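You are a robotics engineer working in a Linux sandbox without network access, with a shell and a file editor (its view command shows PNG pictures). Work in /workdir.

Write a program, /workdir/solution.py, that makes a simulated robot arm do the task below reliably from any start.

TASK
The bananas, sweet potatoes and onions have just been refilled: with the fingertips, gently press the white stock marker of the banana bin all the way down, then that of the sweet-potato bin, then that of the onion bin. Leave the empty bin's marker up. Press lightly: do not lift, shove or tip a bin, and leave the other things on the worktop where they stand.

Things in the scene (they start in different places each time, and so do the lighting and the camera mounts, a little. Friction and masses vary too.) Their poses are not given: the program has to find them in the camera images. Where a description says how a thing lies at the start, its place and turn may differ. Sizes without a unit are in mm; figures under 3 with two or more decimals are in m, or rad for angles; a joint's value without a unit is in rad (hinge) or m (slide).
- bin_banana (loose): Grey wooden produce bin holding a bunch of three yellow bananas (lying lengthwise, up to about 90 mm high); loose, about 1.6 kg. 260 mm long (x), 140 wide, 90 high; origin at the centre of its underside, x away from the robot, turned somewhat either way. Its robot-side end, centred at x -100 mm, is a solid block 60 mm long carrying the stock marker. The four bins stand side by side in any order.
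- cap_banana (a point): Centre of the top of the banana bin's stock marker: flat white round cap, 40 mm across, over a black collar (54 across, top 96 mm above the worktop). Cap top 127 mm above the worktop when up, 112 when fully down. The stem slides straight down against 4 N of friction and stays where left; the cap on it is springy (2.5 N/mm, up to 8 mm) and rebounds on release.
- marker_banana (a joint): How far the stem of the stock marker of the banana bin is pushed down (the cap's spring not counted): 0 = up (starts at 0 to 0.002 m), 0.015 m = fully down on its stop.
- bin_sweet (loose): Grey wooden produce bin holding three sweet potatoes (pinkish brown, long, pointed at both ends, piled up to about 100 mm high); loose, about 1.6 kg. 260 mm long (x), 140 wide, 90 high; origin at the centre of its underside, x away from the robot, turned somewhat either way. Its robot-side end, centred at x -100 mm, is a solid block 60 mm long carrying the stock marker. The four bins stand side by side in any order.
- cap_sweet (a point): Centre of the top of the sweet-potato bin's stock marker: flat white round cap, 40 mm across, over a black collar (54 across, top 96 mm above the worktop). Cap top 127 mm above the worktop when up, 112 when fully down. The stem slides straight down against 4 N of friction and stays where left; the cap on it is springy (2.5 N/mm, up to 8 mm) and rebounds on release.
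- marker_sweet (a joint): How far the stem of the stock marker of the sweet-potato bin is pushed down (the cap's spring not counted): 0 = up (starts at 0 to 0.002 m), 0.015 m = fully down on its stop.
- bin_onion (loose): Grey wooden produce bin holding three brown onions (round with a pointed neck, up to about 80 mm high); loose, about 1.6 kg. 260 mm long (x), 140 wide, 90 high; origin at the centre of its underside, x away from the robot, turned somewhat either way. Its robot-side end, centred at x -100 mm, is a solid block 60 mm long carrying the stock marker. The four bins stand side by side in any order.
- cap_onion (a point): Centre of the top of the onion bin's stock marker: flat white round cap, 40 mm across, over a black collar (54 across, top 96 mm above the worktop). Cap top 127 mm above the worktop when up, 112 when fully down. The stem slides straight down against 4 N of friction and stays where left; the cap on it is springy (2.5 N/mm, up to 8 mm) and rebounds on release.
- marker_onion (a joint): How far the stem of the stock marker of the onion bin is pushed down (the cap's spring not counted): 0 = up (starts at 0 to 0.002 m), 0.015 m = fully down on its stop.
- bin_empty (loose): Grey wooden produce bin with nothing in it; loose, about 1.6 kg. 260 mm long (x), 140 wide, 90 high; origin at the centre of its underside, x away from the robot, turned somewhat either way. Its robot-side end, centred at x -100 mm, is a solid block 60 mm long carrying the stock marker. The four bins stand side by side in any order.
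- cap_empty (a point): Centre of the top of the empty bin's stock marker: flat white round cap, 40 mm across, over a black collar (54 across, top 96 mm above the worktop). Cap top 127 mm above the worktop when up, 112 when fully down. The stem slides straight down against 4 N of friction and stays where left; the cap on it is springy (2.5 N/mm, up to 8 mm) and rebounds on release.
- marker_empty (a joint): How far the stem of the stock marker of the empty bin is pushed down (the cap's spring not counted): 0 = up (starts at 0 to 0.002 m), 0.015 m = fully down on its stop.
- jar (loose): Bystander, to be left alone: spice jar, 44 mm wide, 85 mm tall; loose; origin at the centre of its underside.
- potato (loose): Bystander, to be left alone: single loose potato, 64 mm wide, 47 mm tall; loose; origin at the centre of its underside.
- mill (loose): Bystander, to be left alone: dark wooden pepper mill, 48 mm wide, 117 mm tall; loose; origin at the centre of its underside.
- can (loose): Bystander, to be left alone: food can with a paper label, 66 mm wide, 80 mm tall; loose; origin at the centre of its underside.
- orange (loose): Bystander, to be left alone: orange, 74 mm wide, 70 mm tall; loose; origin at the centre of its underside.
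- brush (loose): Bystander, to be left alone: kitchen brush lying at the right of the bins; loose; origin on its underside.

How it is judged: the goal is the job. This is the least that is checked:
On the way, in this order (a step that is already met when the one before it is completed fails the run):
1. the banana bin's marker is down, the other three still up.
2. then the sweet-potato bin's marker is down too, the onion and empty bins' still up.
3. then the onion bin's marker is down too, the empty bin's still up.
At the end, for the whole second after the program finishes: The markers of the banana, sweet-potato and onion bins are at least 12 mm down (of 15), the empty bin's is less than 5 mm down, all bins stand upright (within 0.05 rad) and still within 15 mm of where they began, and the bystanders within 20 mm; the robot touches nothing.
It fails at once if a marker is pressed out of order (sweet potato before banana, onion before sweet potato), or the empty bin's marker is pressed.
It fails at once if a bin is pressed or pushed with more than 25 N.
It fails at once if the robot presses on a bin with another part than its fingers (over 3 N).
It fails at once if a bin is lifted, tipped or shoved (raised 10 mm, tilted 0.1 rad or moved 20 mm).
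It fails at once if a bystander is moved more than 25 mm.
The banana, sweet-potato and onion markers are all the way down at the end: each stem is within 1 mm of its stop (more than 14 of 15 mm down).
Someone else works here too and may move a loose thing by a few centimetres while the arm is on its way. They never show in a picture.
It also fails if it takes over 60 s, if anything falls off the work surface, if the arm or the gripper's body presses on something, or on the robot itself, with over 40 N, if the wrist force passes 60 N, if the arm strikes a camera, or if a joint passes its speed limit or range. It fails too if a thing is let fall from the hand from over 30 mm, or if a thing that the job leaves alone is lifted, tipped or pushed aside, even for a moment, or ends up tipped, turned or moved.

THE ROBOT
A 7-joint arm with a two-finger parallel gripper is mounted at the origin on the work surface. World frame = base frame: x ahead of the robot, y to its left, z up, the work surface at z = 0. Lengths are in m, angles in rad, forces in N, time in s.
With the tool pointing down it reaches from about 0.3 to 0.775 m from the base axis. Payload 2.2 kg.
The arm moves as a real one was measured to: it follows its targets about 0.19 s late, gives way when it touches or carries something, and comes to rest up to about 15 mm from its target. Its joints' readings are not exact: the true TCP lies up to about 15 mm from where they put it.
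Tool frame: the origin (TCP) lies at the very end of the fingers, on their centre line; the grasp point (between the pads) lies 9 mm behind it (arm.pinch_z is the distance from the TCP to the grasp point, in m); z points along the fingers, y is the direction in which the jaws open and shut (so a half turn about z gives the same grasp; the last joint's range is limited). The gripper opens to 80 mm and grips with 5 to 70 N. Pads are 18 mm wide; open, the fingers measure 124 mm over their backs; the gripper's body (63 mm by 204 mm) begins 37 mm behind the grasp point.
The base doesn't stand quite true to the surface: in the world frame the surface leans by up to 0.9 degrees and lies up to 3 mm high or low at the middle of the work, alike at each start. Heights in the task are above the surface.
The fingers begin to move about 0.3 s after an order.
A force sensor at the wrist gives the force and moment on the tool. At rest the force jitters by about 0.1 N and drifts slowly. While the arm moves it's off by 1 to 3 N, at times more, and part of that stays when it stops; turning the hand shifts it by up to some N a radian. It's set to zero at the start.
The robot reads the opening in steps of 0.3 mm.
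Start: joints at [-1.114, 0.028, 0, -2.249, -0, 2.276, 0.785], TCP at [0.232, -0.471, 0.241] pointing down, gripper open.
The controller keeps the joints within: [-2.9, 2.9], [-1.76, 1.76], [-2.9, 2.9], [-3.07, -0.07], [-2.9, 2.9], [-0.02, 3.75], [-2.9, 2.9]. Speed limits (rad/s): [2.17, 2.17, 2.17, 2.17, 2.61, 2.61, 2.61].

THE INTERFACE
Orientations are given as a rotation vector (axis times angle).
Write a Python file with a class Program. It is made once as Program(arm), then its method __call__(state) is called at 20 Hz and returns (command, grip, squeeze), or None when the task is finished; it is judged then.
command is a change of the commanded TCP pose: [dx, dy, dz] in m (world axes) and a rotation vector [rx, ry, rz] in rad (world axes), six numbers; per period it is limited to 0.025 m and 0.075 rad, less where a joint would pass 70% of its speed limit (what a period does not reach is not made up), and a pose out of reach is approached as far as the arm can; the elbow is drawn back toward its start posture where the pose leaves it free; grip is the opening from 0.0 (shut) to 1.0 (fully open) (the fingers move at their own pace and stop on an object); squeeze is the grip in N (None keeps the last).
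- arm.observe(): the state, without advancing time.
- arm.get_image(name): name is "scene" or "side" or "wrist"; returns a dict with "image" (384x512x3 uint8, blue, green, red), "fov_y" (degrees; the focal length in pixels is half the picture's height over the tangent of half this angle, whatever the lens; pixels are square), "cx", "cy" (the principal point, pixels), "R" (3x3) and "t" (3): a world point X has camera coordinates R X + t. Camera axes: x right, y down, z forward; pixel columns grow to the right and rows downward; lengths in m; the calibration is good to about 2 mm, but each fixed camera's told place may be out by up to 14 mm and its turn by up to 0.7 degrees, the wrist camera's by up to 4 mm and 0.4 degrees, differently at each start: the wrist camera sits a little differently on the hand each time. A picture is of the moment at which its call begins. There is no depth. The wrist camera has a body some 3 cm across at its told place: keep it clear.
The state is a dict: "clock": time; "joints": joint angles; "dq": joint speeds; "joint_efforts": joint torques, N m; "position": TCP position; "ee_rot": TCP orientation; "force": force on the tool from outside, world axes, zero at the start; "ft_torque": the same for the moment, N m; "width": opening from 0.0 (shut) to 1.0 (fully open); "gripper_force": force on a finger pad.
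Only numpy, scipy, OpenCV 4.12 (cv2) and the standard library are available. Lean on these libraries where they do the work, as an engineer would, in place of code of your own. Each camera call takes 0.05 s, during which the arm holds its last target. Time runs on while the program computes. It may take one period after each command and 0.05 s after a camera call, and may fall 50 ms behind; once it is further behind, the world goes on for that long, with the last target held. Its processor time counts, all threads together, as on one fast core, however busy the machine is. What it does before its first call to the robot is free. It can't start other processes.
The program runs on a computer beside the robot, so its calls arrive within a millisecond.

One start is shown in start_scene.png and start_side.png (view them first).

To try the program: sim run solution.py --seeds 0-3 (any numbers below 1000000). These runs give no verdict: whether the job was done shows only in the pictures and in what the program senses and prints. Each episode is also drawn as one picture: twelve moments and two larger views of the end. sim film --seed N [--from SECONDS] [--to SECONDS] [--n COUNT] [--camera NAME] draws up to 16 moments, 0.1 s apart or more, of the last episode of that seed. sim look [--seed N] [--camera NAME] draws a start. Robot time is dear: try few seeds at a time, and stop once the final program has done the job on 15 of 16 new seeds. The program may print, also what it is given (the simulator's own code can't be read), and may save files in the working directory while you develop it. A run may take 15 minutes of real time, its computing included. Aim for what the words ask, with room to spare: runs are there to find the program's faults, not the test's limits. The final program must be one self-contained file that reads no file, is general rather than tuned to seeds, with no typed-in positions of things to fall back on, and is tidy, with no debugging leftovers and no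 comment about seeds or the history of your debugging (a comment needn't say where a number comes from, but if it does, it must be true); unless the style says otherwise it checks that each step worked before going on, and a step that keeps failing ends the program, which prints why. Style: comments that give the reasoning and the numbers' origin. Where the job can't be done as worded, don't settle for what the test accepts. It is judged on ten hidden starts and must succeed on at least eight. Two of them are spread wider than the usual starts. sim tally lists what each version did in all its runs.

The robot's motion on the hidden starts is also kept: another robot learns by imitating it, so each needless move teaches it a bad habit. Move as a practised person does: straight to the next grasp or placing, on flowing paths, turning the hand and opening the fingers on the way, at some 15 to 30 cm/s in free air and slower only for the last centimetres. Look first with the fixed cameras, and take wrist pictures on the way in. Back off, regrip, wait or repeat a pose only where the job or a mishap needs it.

View /workdir/start_scene.png

View /workdir/start_side.png

```bash
cd /workdir; ls -la; sim --help; sim run --help; sim look --help; sim film --help; nproc; python3 -c "import cv2,scipy,numpy;print(cv2.__version__,scipy.__version__,numpy.__version__)"
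```

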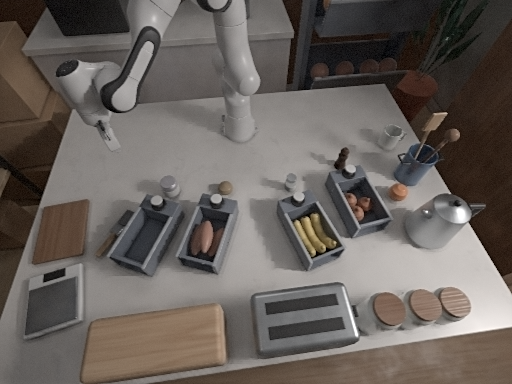

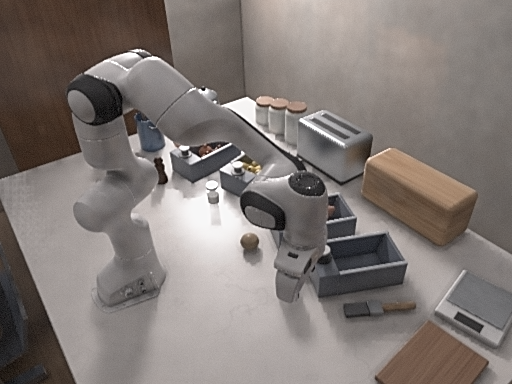

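```text
total 564
drwxr-xr-x  3 agent agent   4096 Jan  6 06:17 .
drwxr-xr-x 23 root  root    4096 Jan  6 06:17 ..
drwxr-xr-x  2 agent agent   4096 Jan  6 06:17 pics
-rw-r--r--  1 agent agent 278046 Jan  1  1970 start_scene.png
-rw-r--r--  1 agent agent 284108 Jan  1  1970 start_side.png
usage: sim [-h] {run,look,film,tally} ...

positional arguments:
  {run,look,film,tally}

options:
  -h, --help            show this help message and exit
usage: sim run [-h] [--seeds SEEDS] [--film] program

positional arguments:
  program

options:
  -h, --help     show this help message and exit
  --seeds SEEDS
  --film
usage: sim look [-h] [--seed SEED] [--camera CAMERA]

options:
  -h, --help       show this help message and exit
  --seed SEED
  --camera CAMERA
usage: sim film [-h] [--seed SEED] [--from START] [--to STOP] [--n N]
                [--camera CAMERA]

options:
  -h, --help       show this help message and exit
  --seed SEED
  --from START
  --to STOP
  --n N
  --camera CAMERA
4
4.12.0 1.16.1 2.3.5
```

```bash
cd /workdir; sim tally; for s in 0 1 2; do sim look --seed $s; done; sim look --seed 0 --camera wrist; ls -la pics
```

```text
no runs yet
picture: /workdir/pics/look_1.png
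picture: /workdir/pics/look_2.png
picture: /workdir/pics/look_3.png
picture: /workdir/pics/look_4.png
total 1040
drwxr-xr-x 2 agent agent   4096 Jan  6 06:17 .
drwxr-xr-x 3 agent agent   4096 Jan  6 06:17 ..
-rw-r--r-- 1 agent agent 264534 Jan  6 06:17 look_1.png
-rw-r--r-- 1 agent agent 267180 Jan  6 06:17 look_2.png
-rw-r--r-- 1 agent agent 269647 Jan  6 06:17 look_3.png
-rw-r--r-- 1 agent agent 247835 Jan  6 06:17 look_4.png
```

View /workdir/pics/look_1.png

View /workdir/pics/look_2.png

View /workdir/pics/look_3.png

View /workdir/pics/look_4.png

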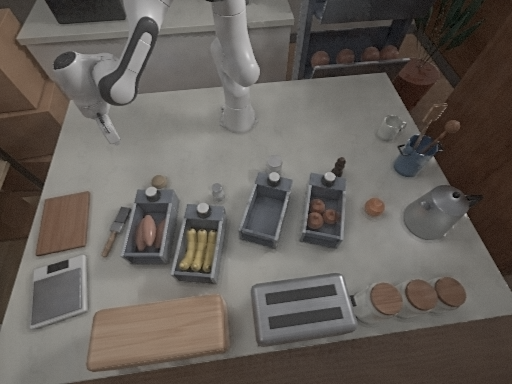

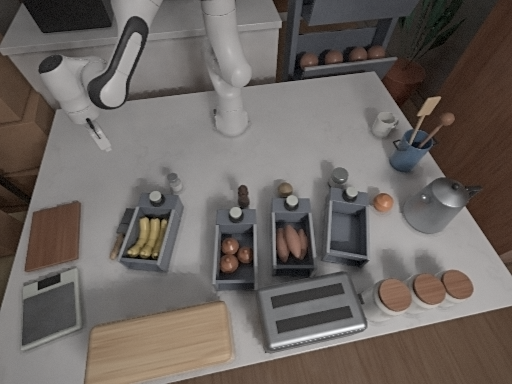

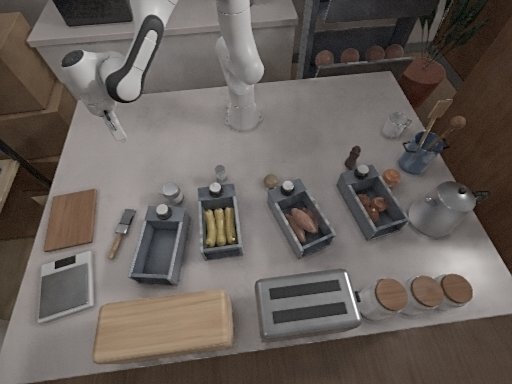

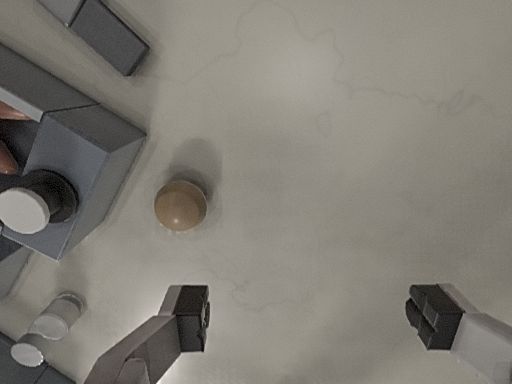

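```bash
cd /workdir; mkdir -p data; cat > probe.py <<'E'
import numpy as np, pickle, os
class Program:
    def __init__(s, arm): s.arm=arm
    def __call__(s, st):
        d={n:s.arm.get_image(n) for n in ("scene","side","wrist")}
        d['state']=st
        k=len([f for f in os.listdir('data') if f.startswith('p')])
        pickle.dump(d,open('data/p%d_%d.pkl'%(k,os.getpid()),'wb'))
        np.set_printoptions(precision=4,suppress=True)
        print(k,os.getpid(),st, s.arm.pinch_z, [a for a in dir(s.arm) if a[0]!='_'])
        for n in ("scene","side","wrist"):
            c=d[n]; R=np.array(c['R']);t=np.array(c['t'])
            print(n,{k:v for k,v in c.items() if k not in('image','R','t')},-R.T@t,R)
        return None
E
sim run probe.py --seeds 0-5; ls data pics
```

```text
seed 0: ran (1.45 s)
  peaks (forces smoothed over 0.04 s; joint_speed as a share of its limit): {'wrist_N': 0.06, 'joint_speed': 0.0}
  printed:
    2 1087 {'clock': 0.0, 'joints': array([-1.1141,  0.0267,  0.0001, -2.2481, -0.    ,  2.2765,  0.7854]), 'dq': array([-0.0028, -0.0012, -0.0022, -0.0003,  0.0013,  0.004 ,  0.0006]), 'joint_efforts': array([  0.3035, -28.7537,   0.3424,  20.7264,   0.47  ,   2.2142,
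            -0.0351]), 'position': array([ 0.2317, -0.4715,  0.242 ]), 'ee_rot': array([ 2.666 , -1.6603,  0.0022]), 'force': array([0., 0., 0.]), 'ft_torque': array([-0.0019, -0.0012, -0.0029]), 'gripper_force': 0.0, 'width': 0.9994285714285716} 0.0088 ['PlanningError', 'get_image', 'observe', 'pinch_z']
    scene {'fov_y': 69.17779589666233, 'cx': 257.18627995409145, 'cy': 189.6195856340499} [ 0.9912 -0.0511  0.9995] [[ 0.1383  0.9904  0.0081]
     [ 0.8405 -0.1131 -0.5299]
     [-0.5239  0.0801 -0.848 ]]
    side {'fov_y': 47.399622526777215, 'cx': 261.60841304644424, 'cy': 189.85363415661172} [-0.2259 -0.9866  0.9775] [[ 0.8263 -0.5631 -0.0099]
     [-0.3386 -0.4827 -0.8077]
     [ 0.45    0.6708 -0.5895]]
    wrist {'fov_y': 68.45932900567291, 'cx': 253.46692350003113, 'cy': 190.9984982977878} [ 0.2844 -0.5339  0.3354] [[-0.8977 -0.4407 -0.001 ]
     [-0.411   0.8364  0.3627]
     [-0.159   0.326  -0.9319]]
seed 1: ran (1.45 s)
  peaks (forces smoothed over 0.04 s; joint_speed as a share of its limit): {'wrist_N': 0.06, 'joint_speed': 0.0}
  printed:
    0 1090 {'clock': 0.0, 'joints': array([-1.1141,  0.0267,  0.0001, -2.2481,  0.    ,  2.2765,  0.7854]), 'dq': array([-0.0024, -0.0001,  0.0032,  0.0021,  0.0017,  0.0019,  0.0014]), 'joint_efforts': array([  0.3046, -28.745 ,   0.3466,  20.7368,   0.4778,   2.2175,
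            -0.0352]), 'position': array([ 0.2317, -0.4715,  0.242 ]), 'ee_rot': array([ 2.666 , -1.6603,  0.0022]), 'force': array([0., 0., 0.]), 'ft_torque': array([ 0.0028, -0.0065,  0.0019]), 'gripper_force': 0.0, 'width': 0.9994285714285716} 0.0088 ['PlanningError', 'get_image', 'observe', 'pinch_z']
    scene {'fov_y': 69.17779589666233, 'cx': 257.18627995409145, 'cy': 189.6195856340499} [ 0.9974 -0.0724  0.9549] [[ 0.186   0.9825  0.0066]
     [ 0.825  -0.1526 -0.5441]
     [-0.5336  0.1066 -0.839 ]]
    side {'fov_y': 47.399622526777215, 'cx': 261.60841304644424, 'cy': 189.85363415661172} [-0.2263 -0.9728  0.994 ] [[ 0.8117 -0.5832 -0.0335]
     [-0.3718 -0.4716 -0.7996]
     [ 0.4505  0.6615 -0.5996]]
    wrist {'fov_y': 68.45932900567291, 'cx': 253.46692350003113, 'cy': 190.9984982977878} [ 0.2844 -0.5339  0.3354] [[-0.8977 -0.4407 -0.001 ]
     [-0.411   0.8364  0.3627]
     [-0.159   0.326  -0.9319]]
seed 2: ran (1.45 s)
  peaks (forces smoothed over 0.04 s; joint_speed as a share of its limit): {'wrist_N': 0.06, 'joint_speed': 0.0}
  printed:
    1 1089 {'clock': 0.0, 'joints': array([-1.1141,  0.0267,  0.0001, -2.2481, -0.    ,  2.2765,  0.7854]), 'dq': array([ 0.0018,  0.001 ,  0.0018, -0.0024,  0.0013,  0.0004,  0.0005]), 'joint_efforts': array([  0.3033, -28.753 ,   0.3335,  20.7263,   0.4724,   2.2148,
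            -0.0445]), 'position': array([ 0.2317, -0.4715,  0.242 ]), 'ee_rot': array([ 2.666 , -1.6603,  0.0022]), 'force': array([0., 0., 0.]), 'ft_torque': array([ 0.0007,  0.0037, -0.002 ]), 'gripper_force': 0.0, 'width': 0.9994285714285716} 0.0088 ['PlanningError', 'get_image', 'observe', 'pinch_z']
    scene {'fov_y': 69.17779589666233, 'cx': 257.18627995409145, 'cy': 189.6195856340499} [ 1.0071 -0.0371  0.9762] [[ 0.1233  0.9923 -0.0063]
     [ 0.8395 -0.1077 -0.5325]
     [-0.5291  0.0604 -0.8464]]
    side {'fov_y': 47.399622526777215, 'cx': 261.60841304644424, 'cy': 189.85363415661172} [-0.2267 -0.9648  1.0176] [[ 0.8139 -0.5809  0.0005]
     [-0.3495 -0.4904 -0.7984]
     [ 0.464   0.6496 -0.6022]]
    wrist {'fov_y': 68.45932900567291, 'cx': 253.46692350003113, 'cy': 190.9984982977878} [ 0.2844 -0.534   0.3354] [[-0.8977 -0.4407 -0.001 ]
     [-0.411   0.8364  0.3627]
     [-0.159   0.326  -0.9319]]
seed 3: ran (1.45 s)
  peaks (forces smoothed over 0.04 s; joint_speed as a share of its limit): {'wrist_N': 0.06, 'joint_speed': 0.0}
  printed:
    3 1088 {'clock': 0.0, 'joints': array([-1.1141,  0.0267,  0.0001, -2.2481,  0.    ,  2.2765,  0.7854]), 'dq': array([ 0.0003,  0.0016, -0.0004, -0.0017, -0.    , -0.002 ,  0.0002]), 'joint_efforts': array([  0.3122, -28.7492,   0.3381,  20.7184,   0.4722,   2.2198,
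            -0.0334]), 'position': array([ 0.2317, -0.4715,  0.242 ]), 'ee_rot': array([ 2.666 , -1.6603,  0.0022]), 'force': array([0., 0., 0.]), 'ft_torque': array([-0.0019, -0.0026, -0.004 ]), 'gripper_force': 0.0, 'width': 0.9994285714285716} 0.0088 ['PlanningError', 'get_image', 'observe', 'pinch_z']
    scene {'fov_y': 69.17779589666233, 'cx': 257.18627995409145, 'cy': 189.6195856340499} [ 1.0096 -0.0521  0.9789] [[ 0.1388  0.9903 -0.0076]
     [ 0.8396 -0.1217 -0.5294]
     [-0.5252  0.0671 -0.8483]]
    side {'fov_y': 47.399622526777215, 'cx': 261.60841304644424, 'cy': 189.85363415661172} [-0.2465 -0.9551  0.9823] [[ 0.8149 -0.5795  0.0059]
     [-0.3403 -0.4867 -0.8046]
     [ 0.4691  0.6537 -0.5938]]
    wrist {'fov_y': 68.45932900567291, 'cx': 253.46692350003113, 'cy': 190.9984982977878} [ 0.2844 -0.5339  0.3354] [[-0.8977 -0.4407 -0.001 ]
     [-0.411   0.8364  0.3627]
     [-0.159   0.326  -0.9319]]
seed 4: ran (1.45 s)
  peaks (forces smoothed over 0.04 s; joint_speed as a share of its limit): {'wrist_N': 0.06, 'joint_speed': 0.0}
  printed:
    5 1532 {'clock': 0.0, 'joints': array([-1.1141,  0.0267,  0.0001, -2.2481,  0.    ,  2.2765,  0.7854]), 'dq': array([-0.0008, -0.0012, -0.0012,  0.0004,  0.001 , -0.0008,  0.0001]), 'joint_efforts': array([  0.3064, -28.76  ,   0.3349,  20.7279,   0.4682,   2.2262,
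            -0.0467]), 'position': array([ 0.2317, -0.4715,  0.242 ]), 'ee_rot': array([ 2.666 , -1.6603,  0.0022]), 'force': array([0., 0., 0.]), 'ft_torque': array([ 0.0074, -0.0053,  0.008 ]), 'gripper_force': 0.0, 'width': 0.9994285714285716} 0.0088 ['PlanningError', 'get_image', 'observe', 'pinch_z']
    scene {'fov_y': 69.17779589666233, 'cx': 257.18627995409145, 'cy': 189.6195856340499} [ 1.0055 -0.0295  0.9859] [[ 0.1429  0.9897 -0.0095]
     [ 0.8212 -0.1239 -0.557 ]
     [-0.5524  0.0718 -0.8305]]
    side {'fov_y': 47.399622526777215, 'cx': 261.60841304644424, 'cy': 189.85363415661172} [-0.2112 -1.0038  1.0083] [[ 0.8415 -0.54   -0.0162]
     [-0.3363 -0.5002 -0.7979]
     [ 0.4228  0.6769 -0.6026]]
    wrist {'fov_y': 68.45932900567291, 'cx': 253.46692350003113, 'cy': 190.9984982977878} [ 0.2844 -0.5339  0.3354] [[-0.8977 -0.4407 -0.001 ]
     [-0.411   0.8364  0.3627]
     [-0.159   0.326  -0.9319]]
seed 5: ran (1.45 s)
  peaks (forces smoothed over 0.04 s; joint_speed as a share of its limit): {'wrist_N': 0.06, 'joint_speed': 0.0}
  printed:
    4 1535 {'clock': 0.0, 'joints': array([-1.1141,  0.0267,  0.0001, -2.2481,  0.    ,  2.2765,  0.7854]), 'dq': array([-0.0014, -0.0025,  0.001 , -0.0004,  0.0012, -0.0038, -0.0015]), 'joint_efforts': array([  0.3101, -28.7622,   0.3429,  20.7143,   0.4666,   2.2126,
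            -0.0315]), 'position': array([ 0.2317, -0.4715,  0.242 ]), 'ee_rot': array([ 2.666 , -1.6603,  0.0022]), 'force': array([0., 0., 0.]), 'ft_torque': array([-0.0006,  0.0017,  0.0027]), 'gripper_force': 0.0, 'width': 0.9994285714285716} 0.0088 ['PlanningError', 'get_image', 'observe', 'pinch_z']
    scene {'fov_y': 69.17779589666233, 'cx': 257.18627995409145, 'cy': 189.6195856340499} [ 1.0013 -0.0589  0.9834] [[ 0.1332  0.9911  0.0044]
     [ 0.8416 -0.1108 -0.5287]
     [-0.5235  0.0741 -0.8488]]
    side {'fov_y': 47.399622526777215, 'cx': 261.60841304644424, 'cy': 189.85363415661172} [-0.2482 -0.9761  1.0027] [[ 0.8108 -0.5844 -0.0335]
     [-0.3628 -0.4568 -0.8122]
     [ 0.4593  0.6707 -0.5824]]
    wrist {'fov_y': 68.45932900567291, 'cx': 253.46692350003113, 'cy': 190.9984982977878} [ 0.2844 -0.534   0.3354] [[-0.8977 -0.4407 -0.001 ]
     [-0.411   0.8364  0.3627]
     [-0.159   0.326  -0.9319]]
6 run
data:
p0_1090.pkl
p1_1089.pkl
p2_1087.pkl
p3_1088.pkl
p4_1535.pkl
p5_1532.pkl

pics:
look_1.png
look_2.png
look_3.png
look_4.png
```

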